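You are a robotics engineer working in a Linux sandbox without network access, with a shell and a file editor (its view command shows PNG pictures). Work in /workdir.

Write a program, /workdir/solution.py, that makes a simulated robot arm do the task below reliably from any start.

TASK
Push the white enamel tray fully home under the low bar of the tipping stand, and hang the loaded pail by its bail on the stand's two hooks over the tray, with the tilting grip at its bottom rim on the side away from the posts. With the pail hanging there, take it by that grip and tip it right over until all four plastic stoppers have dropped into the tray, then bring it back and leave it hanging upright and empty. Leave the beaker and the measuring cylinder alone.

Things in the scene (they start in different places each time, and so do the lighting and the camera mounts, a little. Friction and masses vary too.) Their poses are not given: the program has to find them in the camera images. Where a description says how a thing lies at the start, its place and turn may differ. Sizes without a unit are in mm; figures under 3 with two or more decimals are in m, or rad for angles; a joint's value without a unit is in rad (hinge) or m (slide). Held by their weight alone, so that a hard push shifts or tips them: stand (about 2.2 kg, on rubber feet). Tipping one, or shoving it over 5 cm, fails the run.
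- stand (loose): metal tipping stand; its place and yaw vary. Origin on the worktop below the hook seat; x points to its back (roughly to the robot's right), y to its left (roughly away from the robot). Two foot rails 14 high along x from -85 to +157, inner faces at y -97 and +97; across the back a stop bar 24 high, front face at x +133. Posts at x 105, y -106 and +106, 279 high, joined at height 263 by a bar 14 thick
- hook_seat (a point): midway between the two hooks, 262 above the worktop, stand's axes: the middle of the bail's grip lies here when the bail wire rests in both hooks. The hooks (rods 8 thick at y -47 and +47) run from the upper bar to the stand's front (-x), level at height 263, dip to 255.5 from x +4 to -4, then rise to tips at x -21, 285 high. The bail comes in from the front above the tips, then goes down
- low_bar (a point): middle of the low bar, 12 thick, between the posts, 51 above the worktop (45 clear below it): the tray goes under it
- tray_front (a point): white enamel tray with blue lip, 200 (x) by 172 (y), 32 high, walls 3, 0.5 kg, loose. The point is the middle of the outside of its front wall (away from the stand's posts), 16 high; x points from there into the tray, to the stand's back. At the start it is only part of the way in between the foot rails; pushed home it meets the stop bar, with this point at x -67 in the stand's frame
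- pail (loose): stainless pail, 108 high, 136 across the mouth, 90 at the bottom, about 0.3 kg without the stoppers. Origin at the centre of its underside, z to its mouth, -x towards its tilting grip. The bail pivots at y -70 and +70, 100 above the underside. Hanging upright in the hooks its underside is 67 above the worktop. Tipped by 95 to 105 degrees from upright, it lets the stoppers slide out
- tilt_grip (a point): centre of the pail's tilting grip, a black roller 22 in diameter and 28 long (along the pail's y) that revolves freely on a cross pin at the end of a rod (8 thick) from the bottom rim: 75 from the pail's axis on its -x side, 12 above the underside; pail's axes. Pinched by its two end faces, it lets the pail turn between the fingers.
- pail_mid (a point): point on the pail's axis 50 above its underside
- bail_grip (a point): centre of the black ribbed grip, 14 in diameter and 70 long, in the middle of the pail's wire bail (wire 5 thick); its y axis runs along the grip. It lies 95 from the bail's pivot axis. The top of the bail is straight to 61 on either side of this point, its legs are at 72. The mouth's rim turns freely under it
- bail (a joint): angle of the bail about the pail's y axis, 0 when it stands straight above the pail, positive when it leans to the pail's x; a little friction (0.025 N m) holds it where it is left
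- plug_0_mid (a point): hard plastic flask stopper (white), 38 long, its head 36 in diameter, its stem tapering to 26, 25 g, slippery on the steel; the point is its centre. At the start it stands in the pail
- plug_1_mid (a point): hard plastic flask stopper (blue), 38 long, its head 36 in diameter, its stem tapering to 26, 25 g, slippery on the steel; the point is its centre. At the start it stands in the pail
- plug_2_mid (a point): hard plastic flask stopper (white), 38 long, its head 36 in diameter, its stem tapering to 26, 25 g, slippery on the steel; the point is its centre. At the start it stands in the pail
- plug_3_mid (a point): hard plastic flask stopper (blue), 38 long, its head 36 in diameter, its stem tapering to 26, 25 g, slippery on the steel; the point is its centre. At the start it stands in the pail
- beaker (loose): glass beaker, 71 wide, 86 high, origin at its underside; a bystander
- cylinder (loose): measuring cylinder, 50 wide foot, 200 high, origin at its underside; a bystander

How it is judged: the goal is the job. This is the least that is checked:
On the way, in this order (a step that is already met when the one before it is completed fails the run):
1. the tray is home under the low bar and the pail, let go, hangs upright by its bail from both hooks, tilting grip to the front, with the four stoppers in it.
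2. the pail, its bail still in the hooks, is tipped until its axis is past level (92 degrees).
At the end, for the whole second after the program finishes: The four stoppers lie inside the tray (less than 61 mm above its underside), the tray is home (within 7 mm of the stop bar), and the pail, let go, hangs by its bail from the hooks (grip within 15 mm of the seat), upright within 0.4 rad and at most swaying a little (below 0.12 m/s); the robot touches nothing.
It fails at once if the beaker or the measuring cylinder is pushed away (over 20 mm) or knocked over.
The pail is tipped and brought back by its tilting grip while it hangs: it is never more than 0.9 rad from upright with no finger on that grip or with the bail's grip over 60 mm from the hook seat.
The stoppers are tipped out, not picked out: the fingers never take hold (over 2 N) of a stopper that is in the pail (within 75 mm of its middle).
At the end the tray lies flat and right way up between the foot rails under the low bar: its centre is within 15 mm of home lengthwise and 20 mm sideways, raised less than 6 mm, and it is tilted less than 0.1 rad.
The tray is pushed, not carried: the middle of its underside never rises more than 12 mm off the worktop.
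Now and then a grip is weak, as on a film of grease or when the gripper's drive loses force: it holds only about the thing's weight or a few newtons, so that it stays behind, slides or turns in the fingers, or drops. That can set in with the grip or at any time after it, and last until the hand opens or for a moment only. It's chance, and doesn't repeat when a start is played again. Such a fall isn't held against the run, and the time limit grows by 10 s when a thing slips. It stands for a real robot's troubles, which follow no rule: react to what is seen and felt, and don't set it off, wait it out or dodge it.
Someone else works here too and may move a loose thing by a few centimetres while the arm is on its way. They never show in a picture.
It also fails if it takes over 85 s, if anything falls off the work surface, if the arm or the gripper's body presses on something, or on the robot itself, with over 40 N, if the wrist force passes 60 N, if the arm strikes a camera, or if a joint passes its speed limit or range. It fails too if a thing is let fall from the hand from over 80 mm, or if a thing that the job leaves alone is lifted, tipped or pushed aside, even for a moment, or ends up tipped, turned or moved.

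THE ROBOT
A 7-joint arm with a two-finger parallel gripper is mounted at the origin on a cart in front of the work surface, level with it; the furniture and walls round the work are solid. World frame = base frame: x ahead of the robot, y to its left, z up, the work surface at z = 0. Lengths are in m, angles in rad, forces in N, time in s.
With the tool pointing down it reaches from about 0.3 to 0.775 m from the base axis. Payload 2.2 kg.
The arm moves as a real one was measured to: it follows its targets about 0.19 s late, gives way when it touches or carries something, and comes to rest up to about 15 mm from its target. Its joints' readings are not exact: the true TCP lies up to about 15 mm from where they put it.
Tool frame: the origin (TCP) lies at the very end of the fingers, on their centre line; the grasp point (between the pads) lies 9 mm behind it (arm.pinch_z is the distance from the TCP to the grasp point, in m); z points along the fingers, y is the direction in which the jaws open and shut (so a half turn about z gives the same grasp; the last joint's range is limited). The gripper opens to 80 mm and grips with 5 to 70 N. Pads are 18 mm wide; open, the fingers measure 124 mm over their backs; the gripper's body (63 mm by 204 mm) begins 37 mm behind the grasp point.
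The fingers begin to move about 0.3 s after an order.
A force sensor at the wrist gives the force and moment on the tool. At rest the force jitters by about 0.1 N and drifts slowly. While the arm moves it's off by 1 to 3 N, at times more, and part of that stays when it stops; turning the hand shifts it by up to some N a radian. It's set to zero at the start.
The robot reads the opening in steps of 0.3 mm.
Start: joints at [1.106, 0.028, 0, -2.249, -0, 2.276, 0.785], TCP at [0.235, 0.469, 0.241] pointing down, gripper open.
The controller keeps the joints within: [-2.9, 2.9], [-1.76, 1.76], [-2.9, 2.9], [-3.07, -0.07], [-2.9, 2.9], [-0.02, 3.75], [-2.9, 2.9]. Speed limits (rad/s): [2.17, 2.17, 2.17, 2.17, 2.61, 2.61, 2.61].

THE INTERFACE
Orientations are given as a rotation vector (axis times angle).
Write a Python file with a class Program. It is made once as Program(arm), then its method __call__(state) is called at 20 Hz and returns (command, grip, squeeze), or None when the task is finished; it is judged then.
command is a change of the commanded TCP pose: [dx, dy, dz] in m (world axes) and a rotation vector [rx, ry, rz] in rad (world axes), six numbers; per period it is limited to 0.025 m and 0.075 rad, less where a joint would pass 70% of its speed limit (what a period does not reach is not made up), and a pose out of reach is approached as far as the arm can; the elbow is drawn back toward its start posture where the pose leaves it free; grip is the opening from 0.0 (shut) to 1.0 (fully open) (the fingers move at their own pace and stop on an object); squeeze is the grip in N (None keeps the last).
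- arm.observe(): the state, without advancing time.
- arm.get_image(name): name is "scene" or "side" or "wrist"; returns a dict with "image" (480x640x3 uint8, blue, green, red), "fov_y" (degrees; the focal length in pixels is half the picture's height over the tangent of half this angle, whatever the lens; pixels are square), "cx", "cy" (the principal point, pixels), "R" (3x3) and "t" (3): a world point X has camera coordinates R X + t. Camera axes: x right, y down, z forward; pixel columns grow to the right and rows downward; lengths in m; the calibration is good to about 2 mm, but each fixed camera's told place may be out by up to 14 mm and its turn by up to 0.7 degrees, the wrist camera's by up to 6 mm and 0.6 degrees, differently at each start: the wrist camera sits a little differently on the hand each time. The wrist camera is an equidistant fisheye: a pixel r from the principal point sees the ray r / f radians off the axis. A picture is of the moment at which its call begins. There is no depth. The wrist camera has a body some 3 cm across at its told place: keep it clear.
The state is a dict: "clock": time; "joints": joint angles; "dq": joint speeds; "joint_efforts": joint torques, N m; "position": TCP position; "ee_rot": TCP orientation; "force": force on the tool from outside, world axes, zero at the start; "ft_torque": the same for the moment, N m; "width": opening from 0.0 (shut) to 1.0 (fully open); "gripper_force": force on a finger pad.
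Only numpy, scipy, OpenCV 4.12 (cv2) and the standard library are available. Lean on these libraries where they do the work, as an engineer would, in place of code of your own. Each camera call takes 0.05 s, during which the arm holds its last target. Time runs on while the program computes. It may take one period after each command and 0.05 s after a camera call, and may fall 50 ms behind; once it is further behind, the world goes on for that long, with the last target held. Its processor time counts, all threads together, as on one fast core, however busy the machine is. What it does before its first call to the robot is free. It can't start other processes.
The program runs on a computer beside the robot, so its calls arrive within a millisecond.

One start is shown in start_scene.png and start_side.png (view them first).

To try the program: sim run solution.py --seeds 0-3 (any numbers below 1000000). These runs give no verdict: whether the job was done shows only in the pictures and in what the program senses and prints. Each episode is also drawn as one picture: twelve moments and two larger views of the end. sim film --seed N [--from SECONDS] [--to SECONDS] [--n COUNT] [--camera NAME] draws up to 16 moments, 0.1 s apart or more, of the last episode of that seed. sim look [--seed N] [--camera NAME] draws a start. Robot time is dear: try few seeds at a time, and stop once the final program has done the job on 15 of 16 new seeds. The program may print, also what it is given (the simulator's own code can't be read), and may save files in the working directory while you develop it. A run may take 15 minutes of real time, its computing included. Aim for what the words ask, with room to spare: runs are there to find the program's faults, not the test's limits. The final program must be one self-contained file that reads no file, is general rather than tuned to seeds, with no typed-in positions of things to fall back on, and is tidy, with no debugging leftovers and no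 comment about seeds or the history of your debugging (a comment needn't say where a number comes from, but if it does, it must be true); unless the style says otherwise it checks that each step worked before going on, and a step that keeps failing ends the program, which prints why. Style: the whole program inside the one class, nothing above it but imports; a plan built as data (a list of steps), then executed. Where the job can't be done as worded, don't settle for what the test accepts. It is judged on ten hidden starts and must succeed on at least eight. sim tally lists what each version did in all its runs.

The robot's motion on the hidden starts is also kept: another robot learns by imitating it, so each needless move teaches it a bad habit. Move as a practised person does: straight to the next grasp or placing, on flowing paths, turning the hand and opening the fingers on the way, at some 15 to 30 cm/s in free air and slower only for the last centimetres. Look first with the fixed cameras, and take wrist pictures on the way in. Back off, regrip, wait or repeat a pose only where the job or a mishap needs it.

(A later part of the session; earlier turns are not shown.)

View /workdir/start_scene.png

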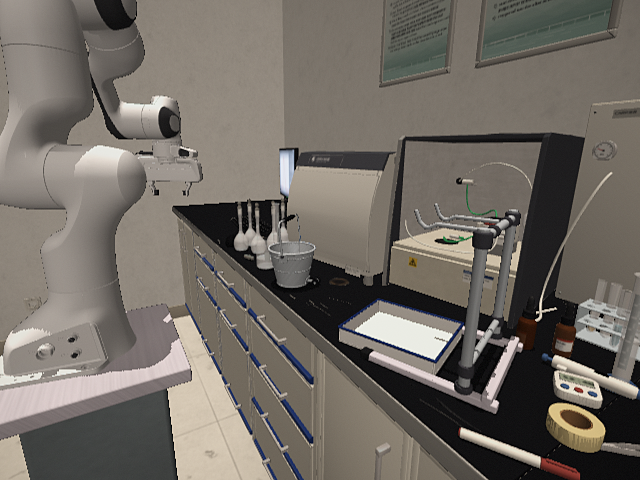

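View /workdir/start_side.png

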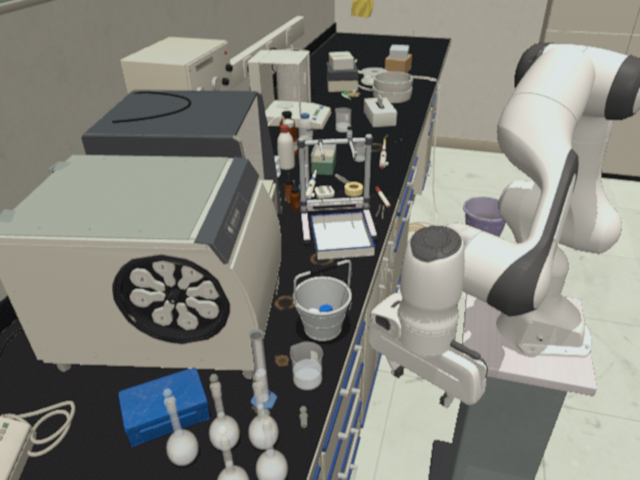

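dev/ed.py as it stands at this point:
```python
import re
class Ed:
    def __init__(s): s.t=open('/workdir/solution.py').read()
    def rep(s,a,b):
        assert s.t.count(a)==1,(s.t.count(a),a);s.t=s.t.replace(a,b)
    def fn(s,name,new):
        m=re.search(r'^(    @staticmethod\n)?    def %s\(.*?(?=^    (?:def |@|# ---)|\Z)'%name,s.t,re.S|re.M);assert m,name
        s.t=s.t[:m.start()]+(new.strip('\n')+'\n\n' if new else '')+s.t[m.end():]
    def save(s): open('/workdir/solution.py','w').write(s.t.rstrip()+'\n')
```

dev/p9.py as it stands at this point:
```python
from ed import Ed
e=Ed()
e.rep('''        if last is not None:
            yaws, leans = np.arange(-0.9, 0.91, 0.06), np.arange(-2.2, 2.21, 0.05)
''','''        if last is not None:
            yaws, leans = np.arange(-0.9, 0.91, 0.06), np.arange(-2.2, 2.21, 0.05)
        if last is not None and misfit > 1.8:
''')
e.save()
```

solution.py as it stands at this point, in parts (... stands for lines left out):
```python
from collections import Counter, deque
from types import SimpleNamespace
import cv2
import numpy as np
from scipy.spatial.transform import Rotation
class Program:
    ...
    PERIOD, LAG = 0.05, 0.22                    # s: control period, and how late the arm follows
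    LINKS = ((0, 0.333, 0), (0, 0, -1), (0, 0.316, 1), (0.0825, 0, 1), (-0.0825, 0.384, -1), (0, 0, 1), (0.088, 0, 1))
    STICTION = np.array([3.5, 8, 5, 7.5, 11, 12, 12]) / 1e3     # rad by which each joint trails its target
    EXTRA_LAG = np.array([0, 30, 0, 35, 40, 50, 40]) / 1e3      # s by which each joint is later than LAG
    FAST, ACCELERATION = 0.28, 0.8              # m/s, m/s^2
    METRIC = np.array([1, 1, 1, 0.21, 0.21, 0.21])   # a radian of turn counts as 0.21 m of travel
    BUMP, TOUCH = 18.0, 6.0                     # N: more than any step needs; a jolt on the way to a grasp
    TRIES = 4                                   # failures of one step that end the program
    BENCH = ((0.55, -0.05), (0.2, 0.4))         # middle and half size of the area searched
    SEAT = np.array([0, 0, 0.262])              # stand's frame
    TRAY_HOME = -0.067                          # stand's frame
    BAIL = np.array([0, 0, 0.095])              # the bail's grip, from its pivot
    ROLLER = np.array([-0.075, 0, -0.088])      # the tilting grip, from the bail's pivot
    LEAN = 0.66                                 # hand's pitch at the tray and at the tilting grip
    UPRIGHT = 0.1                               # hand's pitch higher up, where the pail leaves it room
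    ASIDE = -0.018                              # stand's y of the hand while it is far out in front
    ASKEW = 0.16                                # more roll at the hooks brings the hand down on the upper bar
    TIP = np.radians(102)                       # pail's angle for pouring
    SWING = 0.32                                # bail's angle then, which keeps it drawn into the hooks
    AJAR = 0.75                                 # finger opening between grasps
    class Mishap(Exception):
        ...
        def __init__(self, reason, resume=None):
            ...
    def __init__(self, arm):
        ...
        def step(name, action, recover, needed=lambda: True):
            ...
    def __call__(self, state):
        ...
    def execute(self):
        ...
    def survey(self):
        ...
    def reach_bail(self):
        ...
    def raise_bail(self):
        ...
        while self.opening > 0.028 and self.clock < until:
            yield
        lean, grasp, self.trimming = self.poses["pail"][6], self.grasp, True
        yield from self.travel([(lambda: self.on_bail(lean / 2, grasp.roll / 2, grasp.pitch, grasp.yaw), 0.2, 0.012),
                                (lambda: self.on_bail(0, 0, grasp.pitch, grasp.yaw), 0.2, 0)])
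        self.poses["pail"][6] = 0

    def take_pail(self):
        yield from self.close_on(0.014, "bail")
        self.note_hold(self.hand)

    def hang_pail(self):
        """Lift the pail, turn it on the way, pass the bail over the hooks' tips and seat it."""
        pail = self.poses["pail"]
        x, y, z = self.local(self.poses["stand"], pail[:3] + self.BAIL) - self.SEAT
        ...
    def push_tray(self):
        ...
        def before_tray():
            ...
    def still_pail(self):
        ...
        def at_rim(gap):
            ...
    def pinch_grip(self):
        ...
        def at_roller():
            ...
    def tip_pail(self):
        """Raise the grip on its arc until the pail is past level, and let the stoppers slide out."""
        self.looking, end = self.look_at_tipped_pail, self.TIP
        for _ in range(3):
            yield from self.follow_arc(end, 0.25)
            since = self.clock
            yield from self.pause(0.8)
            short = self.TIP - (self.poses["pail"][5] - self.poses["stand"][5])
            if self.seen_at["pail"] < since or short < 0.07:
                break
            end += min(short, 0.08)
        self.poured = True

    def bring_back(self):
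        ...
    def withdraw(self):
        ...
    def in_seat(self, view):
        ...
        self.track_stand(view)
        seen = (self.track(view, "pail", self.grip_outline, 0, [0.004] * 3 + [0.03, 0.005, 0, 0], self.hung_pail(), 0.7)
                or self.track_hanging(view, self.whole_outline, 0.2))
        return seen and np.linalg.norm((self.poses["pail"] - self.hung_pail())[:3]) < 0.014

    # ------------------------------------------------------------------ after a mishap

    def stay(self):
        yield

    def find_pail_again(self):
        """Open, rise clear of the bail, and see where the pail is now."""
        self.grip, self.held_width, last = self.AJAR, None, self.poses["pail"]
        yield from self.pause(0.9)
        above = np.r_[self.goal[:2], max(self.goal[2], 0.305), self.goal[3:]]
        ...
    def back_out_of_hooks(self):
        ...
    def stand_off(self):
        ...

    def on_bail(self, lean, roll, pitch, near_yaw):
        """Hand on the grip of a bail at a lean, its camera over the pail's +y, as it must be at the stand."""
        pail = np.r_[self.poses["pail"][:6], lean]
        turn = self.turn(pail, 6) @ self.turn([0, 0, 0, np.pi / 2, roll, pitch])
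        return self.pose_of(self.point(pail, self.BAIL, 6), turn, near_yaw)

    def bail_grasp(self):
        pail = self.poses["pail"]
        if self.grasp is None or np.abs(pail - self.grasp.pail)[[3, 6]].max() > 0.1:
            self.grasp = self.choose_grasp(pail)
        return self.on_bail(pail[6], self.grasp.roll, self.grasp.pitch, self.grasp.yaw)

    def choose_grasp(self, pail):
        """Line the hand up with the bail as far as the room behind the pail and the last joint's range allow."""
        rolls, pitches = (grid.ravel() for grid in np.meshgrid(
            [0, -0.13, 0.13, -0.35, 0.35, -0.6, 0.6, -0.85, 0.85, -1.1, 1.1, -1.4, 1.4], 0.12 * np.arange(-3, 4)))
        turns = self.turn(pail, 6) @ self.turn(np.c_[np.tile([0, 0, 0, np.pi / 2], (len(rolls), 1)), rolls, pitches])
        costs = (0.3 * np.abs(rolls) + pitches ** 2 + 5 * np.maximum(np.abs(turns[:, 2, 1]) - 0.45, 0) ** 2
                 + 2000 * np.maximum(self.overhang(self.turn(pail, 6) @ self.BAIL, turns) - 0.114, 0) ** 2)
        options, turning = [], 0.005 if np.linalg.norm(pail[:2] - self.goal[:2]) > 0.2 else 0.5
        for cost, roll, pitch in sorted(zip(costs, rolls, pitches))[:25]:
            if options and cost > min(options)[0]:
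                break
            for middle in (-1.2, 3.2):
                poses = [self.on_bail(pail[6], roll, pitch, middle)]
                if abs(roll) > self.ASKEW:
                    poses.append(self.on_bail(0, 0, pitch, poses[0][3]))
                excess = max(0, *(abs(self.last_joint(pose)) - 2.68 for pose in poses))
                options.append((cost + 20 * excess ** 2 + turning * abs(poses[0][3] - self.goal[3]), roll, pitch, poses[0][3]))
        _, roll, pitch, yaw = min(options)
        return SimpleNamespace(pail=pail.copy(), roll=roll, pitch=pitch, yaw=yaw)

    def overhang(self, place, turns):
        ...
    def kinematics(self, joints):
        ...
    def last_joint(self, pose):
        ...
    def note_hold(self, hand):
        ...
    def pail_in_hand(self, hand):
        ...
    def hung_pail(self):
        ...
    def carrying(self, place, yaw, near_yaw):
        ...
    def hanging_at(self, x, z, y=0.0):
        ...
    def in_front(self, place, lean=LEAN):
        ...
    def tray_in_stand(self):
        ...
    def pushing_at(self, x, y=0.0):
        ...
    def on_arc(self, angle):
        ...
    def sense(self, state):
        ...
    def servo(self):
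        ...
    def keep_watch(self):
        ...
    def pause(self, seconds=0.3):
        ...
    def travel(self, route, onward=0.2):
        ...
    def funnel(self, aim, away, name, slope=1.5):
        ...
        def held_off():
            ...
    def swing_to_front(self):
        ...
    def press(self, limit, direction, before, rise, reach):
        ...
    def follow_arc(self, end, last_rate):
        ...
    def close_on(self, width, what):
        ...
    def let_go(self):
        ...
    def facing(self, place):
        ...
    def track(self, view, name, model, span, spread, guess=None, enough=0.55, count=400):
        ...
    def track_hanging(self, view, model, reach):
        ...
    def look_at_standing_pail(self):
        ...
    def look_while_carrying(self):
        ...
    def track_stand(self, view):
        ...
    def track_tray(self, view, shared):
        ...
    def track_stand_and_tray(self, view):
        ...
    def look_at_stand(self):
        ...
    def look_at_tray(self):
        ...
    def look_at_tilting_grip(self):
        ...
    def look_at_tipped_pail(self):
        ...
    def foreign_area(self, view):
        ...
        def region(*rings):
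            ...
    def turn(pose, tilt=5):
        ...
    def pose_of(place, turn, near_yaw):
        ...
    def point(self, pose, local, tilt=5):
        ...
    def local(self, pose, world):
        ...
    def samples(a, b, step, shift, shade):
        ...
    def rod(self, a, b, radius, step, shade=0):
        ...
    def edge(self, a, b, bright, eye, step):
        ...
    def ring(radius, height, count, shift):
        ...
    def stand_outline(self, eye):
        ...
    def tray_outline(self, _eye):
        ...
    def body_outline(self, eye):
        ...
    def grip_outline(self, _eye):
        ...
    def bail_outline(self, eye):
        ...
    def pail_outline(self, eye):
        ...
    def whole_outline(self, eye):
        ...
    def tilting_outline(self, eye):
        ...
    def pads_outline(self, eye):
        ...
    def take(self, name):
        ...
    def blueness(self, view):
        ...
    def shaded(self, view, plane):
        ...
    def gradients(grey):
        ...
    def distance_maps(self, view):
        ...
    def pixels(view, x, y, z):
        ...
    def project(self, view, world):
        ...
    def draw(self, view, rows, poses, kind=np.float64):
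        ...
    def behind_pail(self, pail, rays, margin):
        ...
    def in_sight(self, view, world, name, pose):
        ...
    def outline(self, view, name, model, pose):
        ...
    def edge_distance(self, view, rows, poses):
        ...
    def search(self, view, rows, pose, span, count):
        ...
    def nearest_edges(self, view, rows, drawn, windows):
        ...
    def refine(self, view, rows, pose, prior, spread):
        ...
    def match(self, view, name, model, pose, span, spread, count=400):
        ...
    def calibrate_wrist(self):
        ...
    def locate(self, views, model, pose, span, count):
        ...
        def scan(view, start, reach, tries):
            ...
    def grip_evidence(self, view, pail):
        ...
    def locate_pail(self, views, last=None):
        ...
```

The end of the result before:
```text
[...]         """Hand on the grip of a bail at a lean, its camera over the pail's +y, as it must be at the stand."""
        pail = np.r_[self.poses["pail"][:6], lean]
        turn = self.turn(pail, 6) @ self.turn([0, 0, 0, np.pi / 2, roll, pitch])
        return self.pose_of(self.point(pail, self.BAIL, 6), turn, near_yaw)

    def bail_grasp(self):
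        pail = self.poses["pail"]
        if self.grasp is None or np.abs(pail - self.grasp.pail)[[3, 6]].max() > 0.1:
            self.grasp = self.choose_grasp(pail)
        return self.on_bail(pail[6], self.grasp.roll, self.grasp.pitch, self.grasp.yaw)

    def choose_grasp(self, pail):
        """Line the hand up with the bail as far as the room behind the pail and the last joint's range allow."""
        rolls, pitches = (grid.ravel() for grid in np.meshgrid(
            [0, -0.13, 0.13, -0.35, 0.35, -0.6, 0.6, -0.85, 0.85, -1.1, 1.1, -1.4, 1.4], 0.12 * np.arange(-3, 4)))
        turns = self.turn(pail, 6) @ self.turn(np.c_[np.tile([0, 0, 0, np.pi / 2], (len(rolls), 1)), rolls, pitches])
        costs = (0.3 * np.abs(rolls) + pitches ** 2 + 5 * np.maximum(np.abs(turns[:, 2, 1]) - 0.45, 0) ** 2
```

```bash
cd /workdir/dev && cat > p9.py <<'E'
from ed import Ed
e=Ed()
e.rep('options, turning = [], 0.005 if np.linalg.norm(pail[:2] - self.goal[:2]) > 0.2 else 0.5','options, turning = [], 0.005 if self.grasp is None else 0.5     # once on its way, the hand does not turn back')
e.rep('''    def take_pail(self):
''','''    def take_pail(self):
        """Close on the bail's grip."""
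''')
e.rep('''    def stay(self):
''','''    def stay(self):
        """Nothing needs undoing."""
''')
e.rep('''    def bail_grasp(self):
''','''    def bail_grasp(self):
        """Where the hand takes the bail as it is now seen.""" 
'''.replace('""" \n','"""\n'))
e.rep('"""Raise the grip on its arc until the pail is past level, and let the stoppers slide out."""','"""Raise the grip on its arc until the pail is seen to be past level, and let the stoppers slide out."""')
e.save()
E
python3 p9.py; cd ..; sed -n 345,720p solution.py; awk 'length>125{print FILENAME": "FNR": "length}' solution.py; python3 -m pyflakes solution.py 2>&1 | head
```

```text
        rolls, pitches = (grid.ravel() for grid in np.meshgrid(
            [0, -0.13, 0.13, -0.35, 0.35, -0.6, 0.6, -0.85, 0.85, -1.1, 1.1, -1.4, 1.4], 0.12 * np.arange(-3, 4)))
        turns = self.turn(pail, 6) @ self.turn(np.c_[np.tile([0, 0, 0, np.pi / 2], (len(rolls), 1)), rolls, pitches])
        costs = (0.3 * np.abs(rolls) + pitches ** 2 + 5 * np.maximum(np.abs(turns[:, 2, 1]) - 0.45, 0) ** 2
                 + 2000 * np.maximum(self.overhang(self.turn(pail, 6) @ self.BAIL, turns) - 0.114, 0) ** 2)
        options, turning = [], 0.005 if self.grasp is None else 0.5     # once on its way, the hand does not turn back
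        for cost, roll, pitch in sorted(zip(costs, rolls, pitches))[:25]:
            if options and cost > min(options)[0]:
                break
            for middle in (-1.2, 3.2):
                poses = [self.on_bail(pail[6], roll, pitch, middle)]
                if abs(roll) > self.ASKEW:
                    poses.append(self.on_bail(0, 0, pitch, poses[0][3]))
                excess = max(0, *(abs(self.last_joint(pose)) - 2.68 for pose in poses))
                options.append((cost + 20 * excess ** 2 + turning * abs(poses[0][3] - self.goal[3]), roll, pitch, poses[0][3]))
        _, roll, pitch, yaw = min(options)
        return SimpleNamespace(pail=pail.copy(), roll=roll, pitch=pitch, yaw=yaw)

    def overhang(self, place, turns):
        """How far the hand's body or camera reaches towards the back of the bench, for each turn of the hand."""
        backwards = np.array([(1, 0, 0), self.turn(self.poses["stand"])[:, 1]])
        corners = np.array([(x, y, z) for x in (-0.03, 0.03) for y in (-0.102, 0.102) for z in (0.037, 0.08)])
        reach = backwards @ (place[:, None] + turns @ np.vstack([corners, self.mount.told]).T)
        reach[..., -1] += 0.015
        return reach.max((1, 2))

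    def kinematics(self, joints):
        """Grasp point, flange rotation and Jacobian of the arm."""
        frame, frames = np.eye(4), []
        for (a, d, twist), c, s in zip(self.LINKS, np.cos(joints), np.sin(joints)):
            flat = 1 - abs(twist)
            frame = frame @ [[c, -s, 0, a], [s * flat, c * flat, -twist, -d * twist],
                             [s * twist, c * twist, flat, d * flat], [0, 0, 0, 1]]
            frames.append(frame[:3])
        axes, origins = np.array(frames)[:, :, 2], np.array(frames)[:, :, 3]
        place = origins[6] + 0.2104 * axes[6]
        return place, frame[:3, :3], np.c_[np.cross(axes, place - origins), axes].T

    def last_joint(self, pose):
        """Angle of joint 7 at a hand pose, with the elbow up."""
        bearing = np.arctan2(pose[1], pose[0])
        joints = np.array([bearing, 0, 0, -2.3, 0, 2.3, bearing + np.pi / 4 - pose[3]])
        wanted = self.turn(pose) * (1, -1, -1) @ self.turn([0, 0, 0, np.pi / 4, 0, 0])
        for _ in range(3):
            place, flange, jacobian = self.kinematics(joints)
            error = np.r_[pose[:3] - place, Rotation.from_matrix(wanted @ flange.T).as_rotvec()]
            joints += np.linalg.solve(np.vstack([jacobian, np.eye(7)[2]]), np.r_[error, 0])
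        return joints[6]

    def note_hold(self, hand):
        """Record how the bail lies in the hand."""
        pail = self.poses["pail"]
        self.hold = SimpleNamespace(place=self.local(hand, self.point(pail, self.BAIL, 6)),
                                    turn=self.turn(hand).T @ self.turn(pail, 6))

    def pail_in_hand(self, hand):
        bail = self.turn(hand) @ self.hold.turn
        pose = self.pose_of(self.point(hand, self.hold.place) - bail @ self.BAIL, bail, 0)
        return np.r_[pose[:5], 0, pose[5]]

    def hung_pail(self):
        stand = self.poses["stand"]
        return np.r_[self.point(stand, self.SEAT - self.BAIL), stand[3], 0, 0, 0]

    def carrying(self, place, yaw, near_yaw):
        """Hand pose that puts the bail's grip at a place, with the bail upright."""
        pose = self.pose_of(place, self.turn([0, 0, 0, yaw, 0, 0]) @ self.hold.turn.T, near_yaw)
        pose[4] = np.clip(pose[4], -self.ASKEW, self.ASKEW)
        pose[:3] -= self.turn(pose) @ self.hold.place
        return pose

    def hanging_at(self, x, z, y=0.0):
        stand = self.poses["stand"]
        return self.carrying(self.point(stand, self.SEAT + (x, y, z)), stand[3], 0)

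    def in_front(self, place, lean=LEAN):
        """Hand facing the stand from its front, camera underneath, at a place in the stand's frame."""
        stand = self.poses["stand"]
        return np.r_[self.point(stand, place), stand[3] + np.pi, 0, lean]

    def tray_in_stand(self):
        return self.local(self.poses["stand"], self.poses["tray"][:3])

    def pushing_at(self, x, y=0.0):
        """The fingertips' leading edges at the stand's x: the hand is upright far out, and leans under the pail."""
        share = np.interp(x, [-0.13, self.TRAY_HOME - 0.008], [0, 1])
        place = x - 0.0125, y + self.ASIDE, self.tray_in_stand()[2] + 0.026 - 0.006 * share
        return self.in_front(place, share * self.LEAN)

    def on_arc(self, angle):
        """Where the tilting grip is in the stand's frame when the pail has been tipped by an angle."""
        pivot = self.SEAT - self.turn([0, 0, 0, 0, 0, np.interp(angle, [0.6, 1.55], [0, self.SWING])]) @ self.BAIL
        at_rest, left = self.arc.start - (self.SEAT - self.BAIL + self.ROLLER), max(1 - angle / 0.9, 0)
        return pivot + self.turn([0, 0, 0, 0, 0, angle]) @ self.ROLLER + at_rest * (left, 1, left)

    # ------------------------------------------------------------------ moving

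    def sense(self, state):
        tool = Rotation.from_rotvec(state["ee_rot"])
        turn = tool.as_matrix() * (1, -1, -1)
        self.hand = self.pose_of(state["position"] + self.arm.pinch_z * turn[:, 2], turn,
                                 0 if self.goal is None else self.goal[3])
        self.clock, self.opening, self.force = state["clock"], 0.08 * state["width"], np.array(state["force"])
        self.joints = state["joints"]
        self.forces.append(self.force)
        if self.goal is None:
            self.goal, self.sent = self.hand.copy(), (np.array(state["position"]), tool)

    def servo(self):
        """The command for the goal: led to overcome the joints' friction, trimmed by what the arm still misses."""
        self.history.append(np.r_[self.clock, self.goal])
        times, *goals = np.array(self.history).T
        due, earlier = np.array([np.interp(self.clock - self.LAG - np.array([0, 0.1]), times, goal) for goal in goals]).T
        if self.trimming:
            speed = np.linalg.norm((due - earlier) * self.METRIC) / 0.1
            gain = 0.5 + 2.0 / (1 + (speed / 0.06) ** 2)
            self.trim = np.clip(self.trim + gain * self.PERIOD * (due - self.hand), -0.03 / self.METRIC, 0.03 / self.METRIC)

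        jacobian, before = self.kinematics(self.joints)[2], self.history[max(-2, -len(self.history))][1:]
        advance = np.linalg.pinv(jacobian) @ np.r_[self.goal[:3] - before[:3], Rotation.from_matrix(
            self.turn(self.goal) @ self.turn(before).T).as_rotvec()]
        self.slack = np.clip(self.slack + 1.5 * advance, -self.STICTION, self.STICTION)
        self.rates += 0.5 * (advance / self.PERIOD - self.rates)
        lead = jacobian @ (self.slack + self.EXTRA_LAG * self.rates)

        target = self.goal + self.trim
        turn = Rotation.from_rotvec(lead[3:]).as_matrix() @ self.turn(target)
        place, tool = self.sent
        move = target[:3] + lead[:3] - self.arm.pinch_z * turn[:, 2] - place
        twist = (Rotation.from_matrix(turn * (1, -1, -1)) * tool.inv()).as_rotvec()
        scale = 1 / max(1, np.linalg.norm(move) / 0.02, np.linalg.norm(twist) / 0.072)
        self.sent = place + scale * move, Rotation.from_rotvec(scale * twist) * tool
        return scale * np.r_[move, twist]

    def keep_watch(self):
        """Every period: feel for bumps and for a lost grip, and take a wrist picture when one is due."""
        if np.linalg.norm(self.force) > self.BUMP or self.wary and np.linalg.norm(self.force - self.forces[0]) > self.TOUCH:
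            self.goal = self.hand.copy()
            self.history.clear()
            raise self.Mishap(f"the hand met something with {np.linalg.norm(self.force):.0f} N")
        if self.held_width and self.opening < self.held_width - 0.007:
            raise self.Mishap("it slipped from the fingers")
        if self.looking and self.clock >= self.next_look and self.looking():
            self.next_look = self.clock + 0.28

    def pause(self, seconds=0.3):
        until, self.velocity = self.clock + seconds, np.zeros(6)
        while self.clock < until:
            yield

    def travel(self, route, onward=0.2):
        """Follow legs (aim, speed, corner): head for aim(), which may shift, and go on once within corner of it."""
        until, waited = self.clock + 10, 0.0
        for (aim, speed, corner), following in zip(route, [leg[1] for leg in route[1:]] + [onward]):
            while True:
                target = aim()
                target, ready = target if isinstance(target, tuple) else (target, True)
                gap = (target - self.goal) * self.METRIC
                distance = np.linalg.norm(gap) + 1e-9
                if ready and distance < max(corner, 0.001):
                    break
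                waited += self.PERIOD * (not ready and distance < 0.005)
                if waited > 2 or self.clock > until:
                    raise self.Mishap("no steady sight of the thing to reach for")
                last = following if corner and ready else 0
                pace = min(speed, np.sqrt(last ** 2 + self.ACCELERATION * max(distance - corner * ready, 0)),
                           max(last, 0.02) + 4 * distance, distance / self.PERIOD)
                change = gap / distance * pace - self.velocity
                self.velocity += change / max(1, np.linalg.norm(change) / (self.ACCELERATION * self.PERIOD))
                self.goal = self.goal + self.velocity * self.PERIOD / self.METRIC
                yield

    def funnel(self, aim, away, name, slope=1.5):
        """An aim held off by `away` until the hand is lined up and the named thing has been seen (and is still)."""
        depth = np.linalg.norm(away) + 1e-9

        def held_off():
            target = aim()
            gap = (target - self.goal) * self.METRIC
            gap[:3] -= away * (away @ gap[:3]) / depth ** 2
            known = name in self.seen_at and self.calm
            share = np.clip(slope * (np.linalg.norm(gap) - 0.004) / depth, 0, 1) if known else 1
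            return target + np.r_[share * away, 0, 0, 0], known and share * depth < 0.004
        return held_off

    def swing_to_front(self):
        """From above the hooks, move out to their front while turning to face the stand."""
        if self.goal[2] > 0.25:
            part_turned = self.in_front((-0.145, self.ASIDE - 0.02, 0.27), 0)
            part_turned[3] += 0.3 * (self.goal[3] - part_turned[3])
            yield from self.travel([(lambda: part_turned, self.FAST, 0.05)], self.FAST)

    def press(self, limit, direction, before, rise, reach):
        """Go on towards limit(), creeping within reach of it, until the force against `direction` rises."""
        deadline, felt = np.inf, 0
        while felt < 2 and self.clock < deadline:
            gap = limit() - self.goal
            left = np.linalg.norm(gap * self.METRIC) + 1e-9
            self.trimming = left >= reach
            self.goal = self.goal + gap * min(1, (0.027 + 4 * max(left - reach, 0)) * self.PERIOD / left)
            if left < 0.0005:
                deadline = min(deadline, self.clock + 0.4)
            yield
            felt = felt + 1 if (before - self.force) @ direction > rise else 0
        self.goal[:3] -= direction * max(0, (self.goal - self.hand)[:3] @ direction - 0.002)
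        self.history.clear()
        self.velocity, self.trimming = np.zeros(6), False
        return felt >= 2

    def follow_arc(self, end, last_rate):
        """Turn the hanging pail to an angle by its grip; past level it turns at `last_rate` (rad/s)."""
        arc, rate = self.arc, 0.0
        while True:
            left = end - arc.angle
            rate = min(rate + 3 * self.PERIOD, np.interp(arc.angle, [1.15, 1.6], [1.3, last_rate]),
                       0.08 + np.sqrt(2.5 * abs(left)))
            arc.angle += np.clip(left, -rate * self.PERIOD, rate * self.PERIOD)
            step = self.point(self.poses["stand"], self.on_arc(arc.angle)) - arc.slip - self.goal[:3]
            self.goal[:3] += step / max(1, np.linalg.norm(step) / ((0.02 + 0.17 * rate) * self.PERIOD))
            self.goal[5] = np.interp(arc.angle, [0, 0.7], [self.LEAN, self.UPRIGHT])
            yield
            if abs(left) < 1e-6 and np.linalg.norm(step) < 0.001:
                return

    def close_on(self, width, what):
        """Close the fingers, and check that they stop at the thing's width."""
        self.grip, since, widths = 0.0, self.clock, deque(maxlen=3)
        self.velocity, self.wary = np.zeros(6), False
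        while self.clock < since + 0.55 or self.clock < since + 2.5 and np.ptp(widths) > 0.0004:
            yield
            widths.append(self.opening)
        if abs(self.opening - width) > 0.005:
            raise self.Mishap(f"the fingers closed to {1e3 * self.opening:.0f} mm, not on the {what}")
        self.held_width = self.opening

    def let_go(self):
        self.grip, self.held_width, since, width = self.AJAR, None, self.clock, self.opening
        self.velocity = np.zeros(6)
        while self.opening < width + 0.006 and self.clock < since + 1.5:
            yield

    # ------------------------------------------------------------------ wrist looks
    # Each returns the picture it took, or None if there was nothing to see yet.

    def facing(self, place):
        x, y, z = self.mount.turn @ (self.local(self.hand, place) - self.mount.true)
        return abs(np.arctan2(x, z)) < 0.72 and abs(np.arctan2(y, z)) < 0.55

    def track(self, view, name, model, span, spread, guess=None, enough=0.55, count=400):
        """Update a thing's pose from a wrist picture, searching the span unless it is plainly where expected."""
        guess = self.poses[name] if guess is None else guess
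        pose, share = self.match(view, name, model, guess, 0, spread)
        if share < 0.8 and np.any(span):
            other = self.match(view, name, model, guess, span, spread, count)
            pose, share = other if other[1] > share + 0.03 else (pose, share)
        if share >= enough:
            self.poses[name], self.seen_at[name] = pose, self.clock
        return share >= enough

    def track_hanging(self, view, model, reach):
        """Track the pail in the hooks, where it can swing at the hooks and at the pivots and slide sideways."""
        back, left, up = self.turn(self.poses["stand"]).T
        ways = [np.r_[-self.BAIL[2] * reach * back, 0, 0, 0, reach], np.r_[0, 0, 0, 0, 0, reach, 0],
                np.r_[0.02 * left, 0, 0, 0, 0], np.r_[0.008 * up, 0, 0, 0, 0], np.r_[0.012 * back, 0, 0, 0, 0]]
        return self.track(view, "pail", model, ways, [0.008, 0.008, 0.005, 0.02, 0.015, 0.04, 0.05], self.hung_pail())

    def look_at_standing_pail(self):
        """Fit the pail's body and then its bail; the hand may go down only while the bail is confirmed."""
        pail = self.poses["pail"]
        if self.facing(pail[:3] + self.BAIL / 3):
            view, known = self.take("wrist"), self.seen_at.pop("bail", None)
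            level = 0.015 if pail[2] < 0.125 and np.abs(pail[4:6]).max() < 0.07 else 0.07
            if (self.track(view, "pail", self.body_outline, [0.075, 0.075, 0.015, 0, level, level, 0],
                           [0.01, 0.01, 0.008, 0, level, level, 0], enough=0.42 if known else 0.58, count=700)
                    and self.in_sight(view, self.point(self.poses["pail"], [self.BAIL], 6), "pail", self.poses["pail"])[0]
                    and self.track(view, "pail", self.bail_outline, [0, 0, 0, 0.45, 0, 0, 0.55],
                                   [0.002, 0.002, 0.002, 0.1, 0.01, 0, 0.1], count=700)):
                self.track(view, "pail", self.pail_outline, 0, [0.004, 0.004, 0.004, 0.05, level, level, 0.05])
                self.seen_at["bail"] = self.clock
            return view

    def look_while_carrying(self):
        """Fit the pail in the hand and the stand; the hand may go down only while most of the stand is confirmed."""
        self.poses["pail"] = self.pail_in_hand(self.hand)
        if self.local(self.poses["stand"], self.hand[:3])[0] > -0.26 and abs(self.hand[3] - self.hanging_at(0, 0)[3]) < 0.9:
            view = self.take("wrist")
            self.poses["pail"] = self.pail_in_hand(view.hand)
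            if self.track(view, "pail", self.pail_outline, [0.015, 0.015, 0.008, 0.05, 0.1, 0.1, 0.15],
                          [0.003, 0.003, 0.003, 0.03, 0.03, 0.08, 0.04]):
                self.note_hold(view.hand)
            self.seen_at.pop("hooks", None)
            if self.track_stand(view) and len(self.outline(view, "stand", self.stand_outline, self.poses["stand"])) > 100:
                self.seen_at["hooks"] = self.clock
            return view

    def track_stand(self, view):
        """Track the stand; the tray between its rails is taken along."""
        place = self.tray_in_stand()
        found = self.track(view, "stand", self.stand_outline, [0.06, 0.07, 0.015, 0.1, 0.01, 0.01, 0],
                           [0.008, 0.008, 0.006, 0.03, 0.012, 0.012, 0], enough=0.6, count=900)
        self.poses["tray"] = np.r_[self.point(self.poses["stand"], place), self.poses["tray"][3:]]
        return found

    def track_tray(self, view, shared):
        """Track the tray. A shift below `shared` is the arm's reading error, which the stand and pail share."""
        before, known = self.poses["tray"], "tray" in self.seen_at
        found = self.track(self.blueness(view), "tray", self.tray_outline, [0.03, 0.055, 0.012, 0.1, 0, 0, 0],
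                           [0.008, 0.008, 0.006, 0.05, 0.012, 0.012, 0], np.r_[before[:4], self.poses["stand"][4:]], 0.7)
        shift = np.r_[(self.poses["tray"] - before)[:3], 0, 0, 0, 0]
        if known and np.linalg.norm(shift) < shared:
            self.poses["stand"], self.poses["pail"] = self.poses["stand"] + shift, self.poses["pail"] + shift
        return found

    def track_stand_and_tray(self, view):
        """From low in front only the tray is in sight."""
        self.track_tray(view, 0 if view.eye[2] > 0.17 and self.track_stand(view) else 0.008)

    def look_at_stand(self):
        view = self.take("wrist")
        self.poses["pail"] = self.hung_pail()
        self.track_stand_and_tray(view)
        return view

    def look_at_tray(self):
        if self.hand[2] > 0.06 and self.facing(self.poses["tray"][:3]) and abs(self.hand[3] - self.in_front((0, 0, 0))[3]) < 1:
            return self.look_at_stand()

    def look_at_tilting_grip(self):
        """Track the tilting grip, and note whether it keeps still."""
        near = self.calm and np.linalg.norm(self.point(self.poses["pail"], self.ROLLER) - self.hand[:3]) < 0.015
        if self.hand[2] > 0.066 and not near and self.facing(self.point(self.hung_pail(), self.ROLLER)):
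            view, known = self.take("wrist"), "pail" in self.seen_at
            self.track_stand_and_tray(view)
            before = self.point(self.poses["pail"], self.ROLLER)
            if self.track_hanging(view, self.tilting_outline, 0.15):
                moved = np.linalg.norm(self.point(self.poses["pail"], self.ROLLER) - before)
                self.calm = moved < (0.02 if not known else 0.01 if self.calm else 0.004)
            return view

    def look_at_tipped_pail(self):
        """Near the top of the arc, measure the pail's angle and how far the grip has slid in the fingers."""
        if self.arc.angle > 1.3:
            view, stand, arc = self.take("wrist"), self.poses["stand"], self.arc
            roller = view.hand[:3] + arc.slip
            angles = np.linspace(0.9, 2.0, 12)
            angle = np.interp(self.local(stand, roller)[2], [self.on_arc(angle)[2] for angle in angles], angles)
            guess = np.r_[roller, stand[3:5], stand[5] + angle, self.SWING]
            guess[:3] -= self.turn(guess) @ self.ROLLER
            if self.track(view, "pail", self.tilting_outline, [0.01, 0.01, 0.01, 0, 0, 0.12, 0],
                          [0.005, 0.005, 0.005, 0.02, 0.02, 0.1, 0], guess, 0.6):
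                arc.slip += 0.5 * (self.point(self.poses["pail"], self.ROLLER) - roller) * (0, 0, 1)
            return view

    def foreign_area(self, view):
        """Pixels near the bottom of the pail, seen through its mouth, whose hue is not the steel's."""
        def region(*rings):
            world = self.point(self.poses["pail"], np.vstack([self.ring(*ring, 24, 0)[:, :3] for ring in rings]))
            hull = cv2.convexHull(np.transpose(self.project(view, world)).astype(np.int32))
            return cv2.fillConvexPoly(np.zeros(view.grey.shape, np.uint8), hull, 1) > 0

        mouth = region((58, 8))
        colour = cv2.GaussianBlur(view.image.astype(np.float32), (0, 0), 2) + 1
        hue = np.log(colour[mouth] / colour[mouth].mean(1, keepdims=True))
        foreign = np.zeros(mouth.shape, np.uint8)
        foreign[mouth] = (np.linalg.norm(hue - np.median(hue, 0), axis=1) > 0.025) & (colour[mouth].max(1) < 195)
        foreign &= region((44, -100), (44, -62))
        return cv2.countNonZero(cv2.erode(foreign, np.ones((7, 7), np.uint8)))

    # ------------------------------------------------------------------ geometry
    # A pose is [x, y, z, yaw, roll, tilt], turned about z, then x, then y. A thing's pose has a
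    # seventh entry, the tilt of the pail's bail. The pail's origin is on the bail's pivot axis.

    @staticmethod
    def turn(pose, tilt=5):
        """Rotation matrix of a pose, or matrices of a stack of poses."""
        angles = np.asarray(pose, float).T[[3, 4, tilt]]
solution.py: 359: 127
solution.py: 669: 127
```

```bash
cd /workdir/dev && cat > p9.py <<'E'
from ed import Ed
e=Ed()
e.rep('''                options.append((cost + 20 * excess ** 2 + turning * abs(poses[0][3] - self.goal[3]), roll, pitch, poses[0][3]))
''','''                yaw = poses[0][3]
                options.append((cost + 20 * excess ** 2 + turning * abs(yaw - self.goal[3]), roll, pitch, yaw))
''')
e.rep('''        if self.hand[2] > 0.06 and self.facing(self.poses["tray"][:3]) and abs(self.hand[3] - self.in_front((0, 0, 0))[3]) < 1:
''','''        turned = abs(self.hand[3] - self.in_front((0, 0, 0))[3]) < 1
        if turned and self.hand[2] > 0.06 and self.facing(self.poses["tray"][:3]):
''')
e.rep('since + 0.55 or','since + 0.7 or')
e.save()
E
python3 p9.py; cat > fin.py <<'E'
import sys,subprocess,glob,cv2,numpy as np,re
rows=[]
for a in sys.argv[1:]:
    k,T=a.split(':');T=float(T)
    f=max(glob.glob('/workdir/pics/film_*_%s.png'%k),key=lambda p:int(p.split('_')[1]));im=cv2.imread(f)
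    p=subprocess.run(['sim','film','--seed',k,'--from',str(T-.1),'--to',str(T),'--n','1','--camera','scene'],capture_output=True,text=True,cwd='/workdir').stdout.split()[-1];sc=cv2.imread(p);h,w=sc.shape[:2]
    if k==sys.argv[1].split(':')[0]: print(sc.shape)
    R=lambda x:cv2.resize(x,(480,480),interpolation=cv2.INTER_CUBIC)
    r=np.hstack([R(im[790:1070,180:460]),R(im[790:1010,790:1010]),R(sc[int(.33*h):int(.9*h),int(.45*w):int(.88*w)])]);cv2.putText(r,k,(5,25),0,.9,(0,255,255),2);rows.append(r)
cv2.imwrite('/workdir/pics/fin.png',np.vstack(rows))
E
cd ..; sim run solution.py --seeds 100-103
```

```text
seed 100: ran (24.62 s, 0.17 s of it while the program computed)
  peaks (forces smoothed over 0.04 s; joint_speed as a share of its limit): {'wrist_N': 11.82, 'joint_speed': 0.51}
seed 101: ran (26.02 s, 0.12 s of it while the program computed)
  peaks (forces smoothed over 0.04 s; joint_speed as a share of its limit): {'wrist_N': 11.99, 'joint_speed': 0.63}
seed 102: ran (24.49 s, 0.14 s of it while the program computed)
  peaks (forces smoothed over 0.04 s; joint_speed as a share of its limit): {'wrist_N': 10.69, 'joint_speed': 0.56}
seed 103: ran (26.95 s, 0.15 s of it while the program computed)
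  peaks (forces smoothed over 0.04 s; joint_speed as a share of its limit): {'wrist_N': 11.07, 'joint_speed': 0.56}
seed 100 drawn, picture: /workdir/pics/film_45_100.png
seed 101 drawn, picture: /workdir/pics/film_45_101.png
seed 102 drawn, picture: /workdir/pics/film_45_102.png
seed 103 drawn, picture: /workdir/pics/film_45_103.png
4 run
```

```bash
cd /workdir; python3 dev/fin.py 100:24.6 101:26 102:24.4 103:26.9
```

View /workdir/pics/fin.png

```text
(450, 1200, 3)
```

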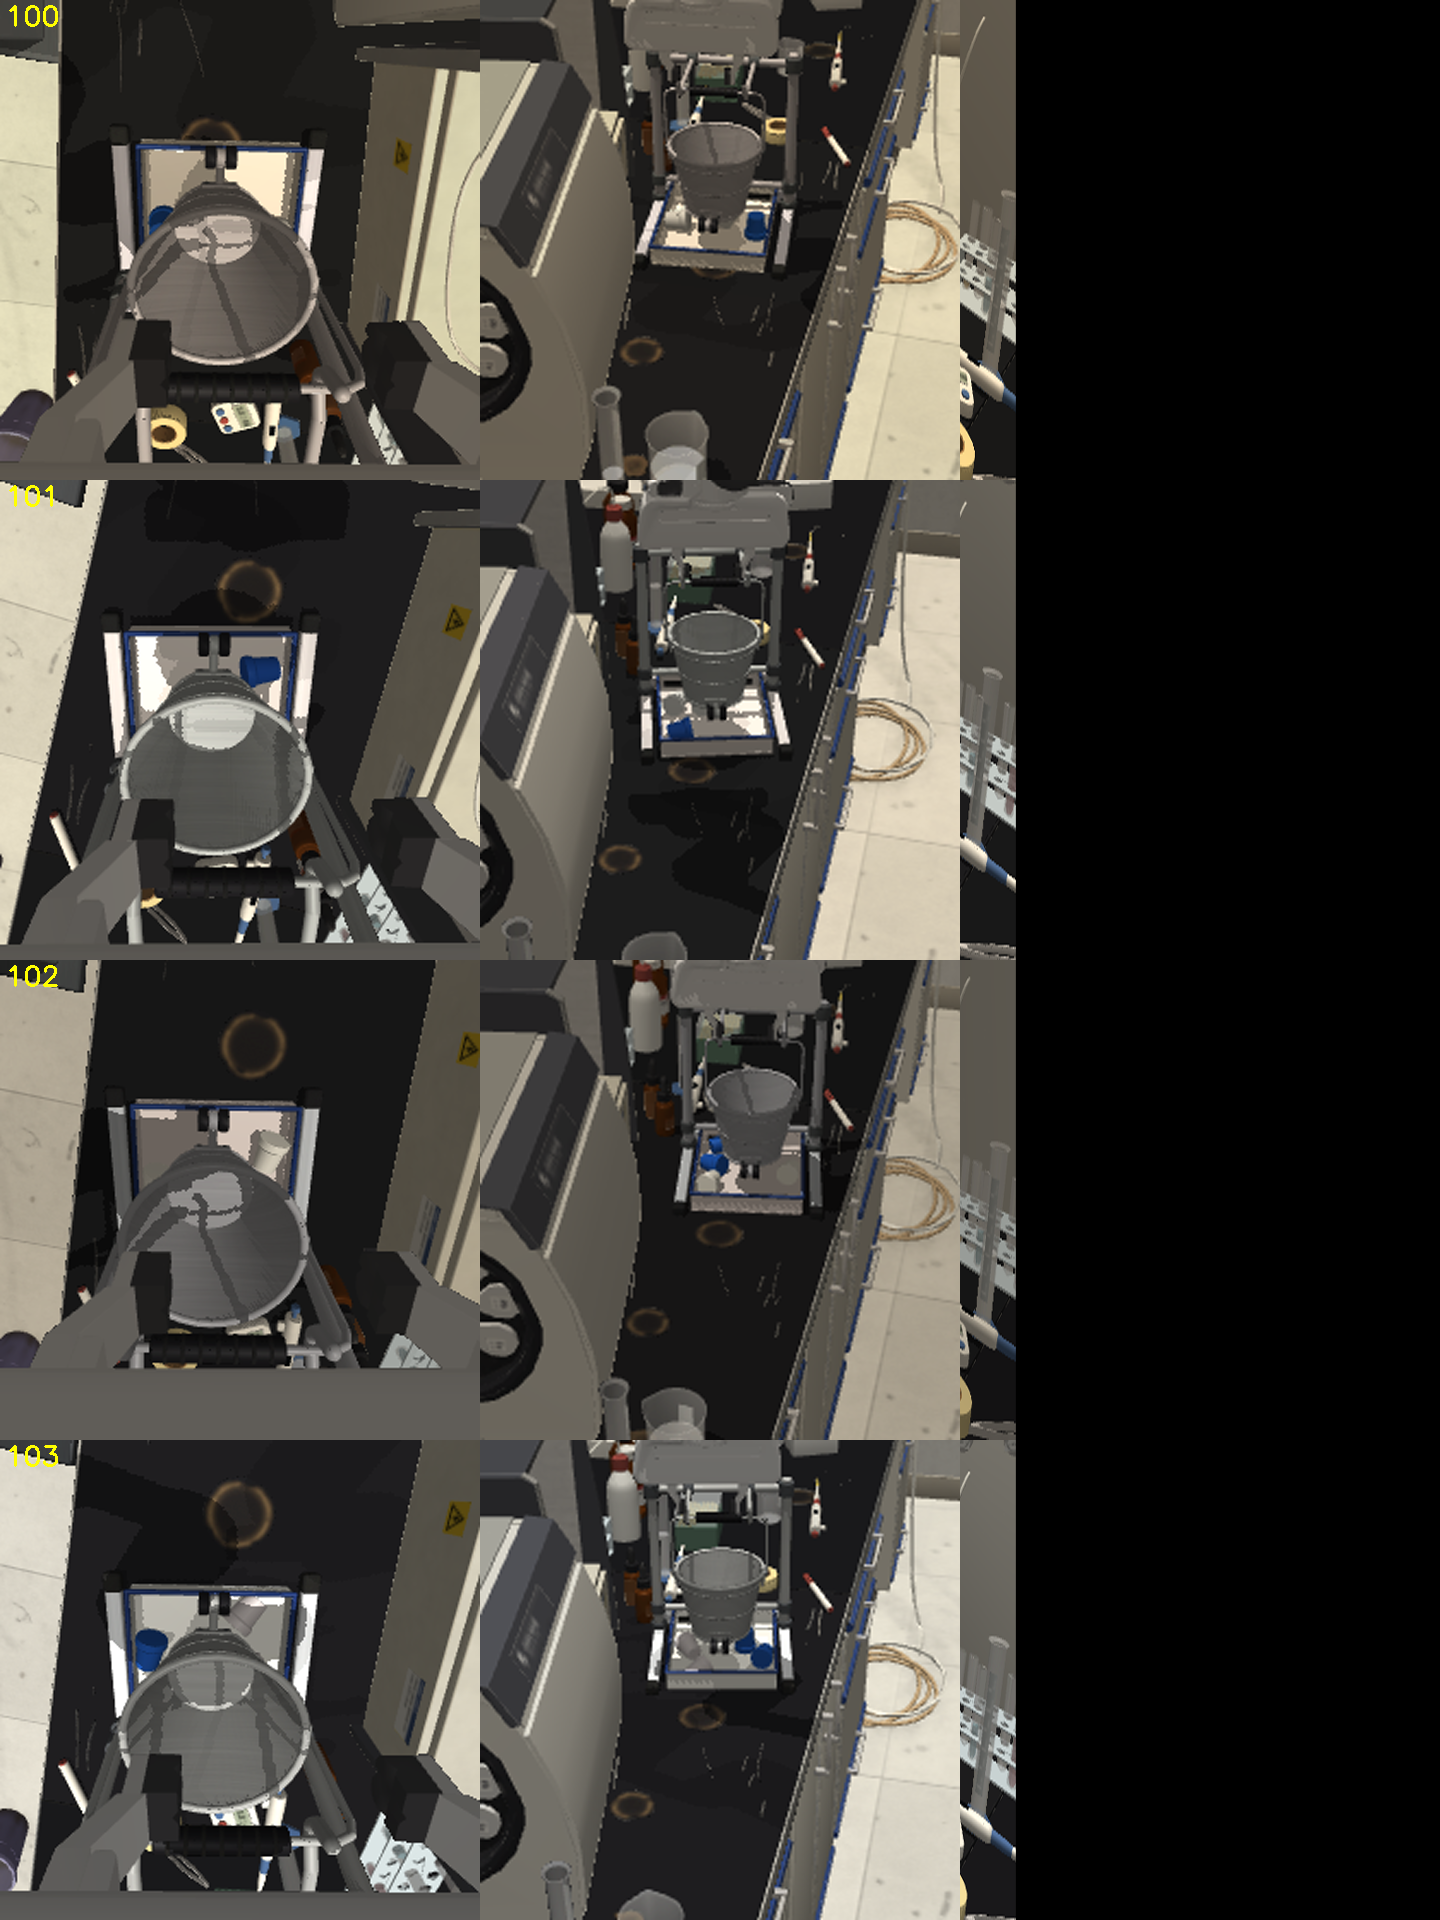

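```bash
cd /workdir; cat > dev/fin.py <<'E'
import sys,subprocess,glob,cv2,numpy as np,re
rows=[]
def film(k,t,cam):
    p=subprocess.run(['sim','film','--seed',k,'--from','%.2f'%(t-.05),'--to','%.2f'%t,'--n','1','--camera',cam],capture_output=True,text=True,cwd='/workdir').stdout.split()[-1];return cv2.imread(p)[:,:600]
R=lambda x:cv2.resize(x,(500,int(500*x.shape[0]/x.shape[1])),interpolation=cv2.INTER_CUBIC)[:430]
for a in sys.argv[1:]:
    k,T=a.split(':');T=float(T)
    f=max(glob.glob('/workdir/pics/film_*_%s.png'%k),key=lambda p:int(p.split('_')[1]));im=cv2.imread(f)
    r=np.hstack([R(im[830:1080,180:460]),R(im[810:945,815:965]),R(film(k,T,'scene')[185:400,290:530]),R(film(k,T-3.0,'wrist')[150:450,130:470])]);cv2.putText(r,k,(5,25),0,.9,(0,255,255),2);rows.append((255*(r/255.)**.8).astype(np.uint8))
cv2.imwrite('/workdir/pics/fin.png',np.vstack(rows))
E
python3 dev/fin.py 100:24.6 101:26 102:24.4 103:26.9
```

View /workdir/pics/fin.png

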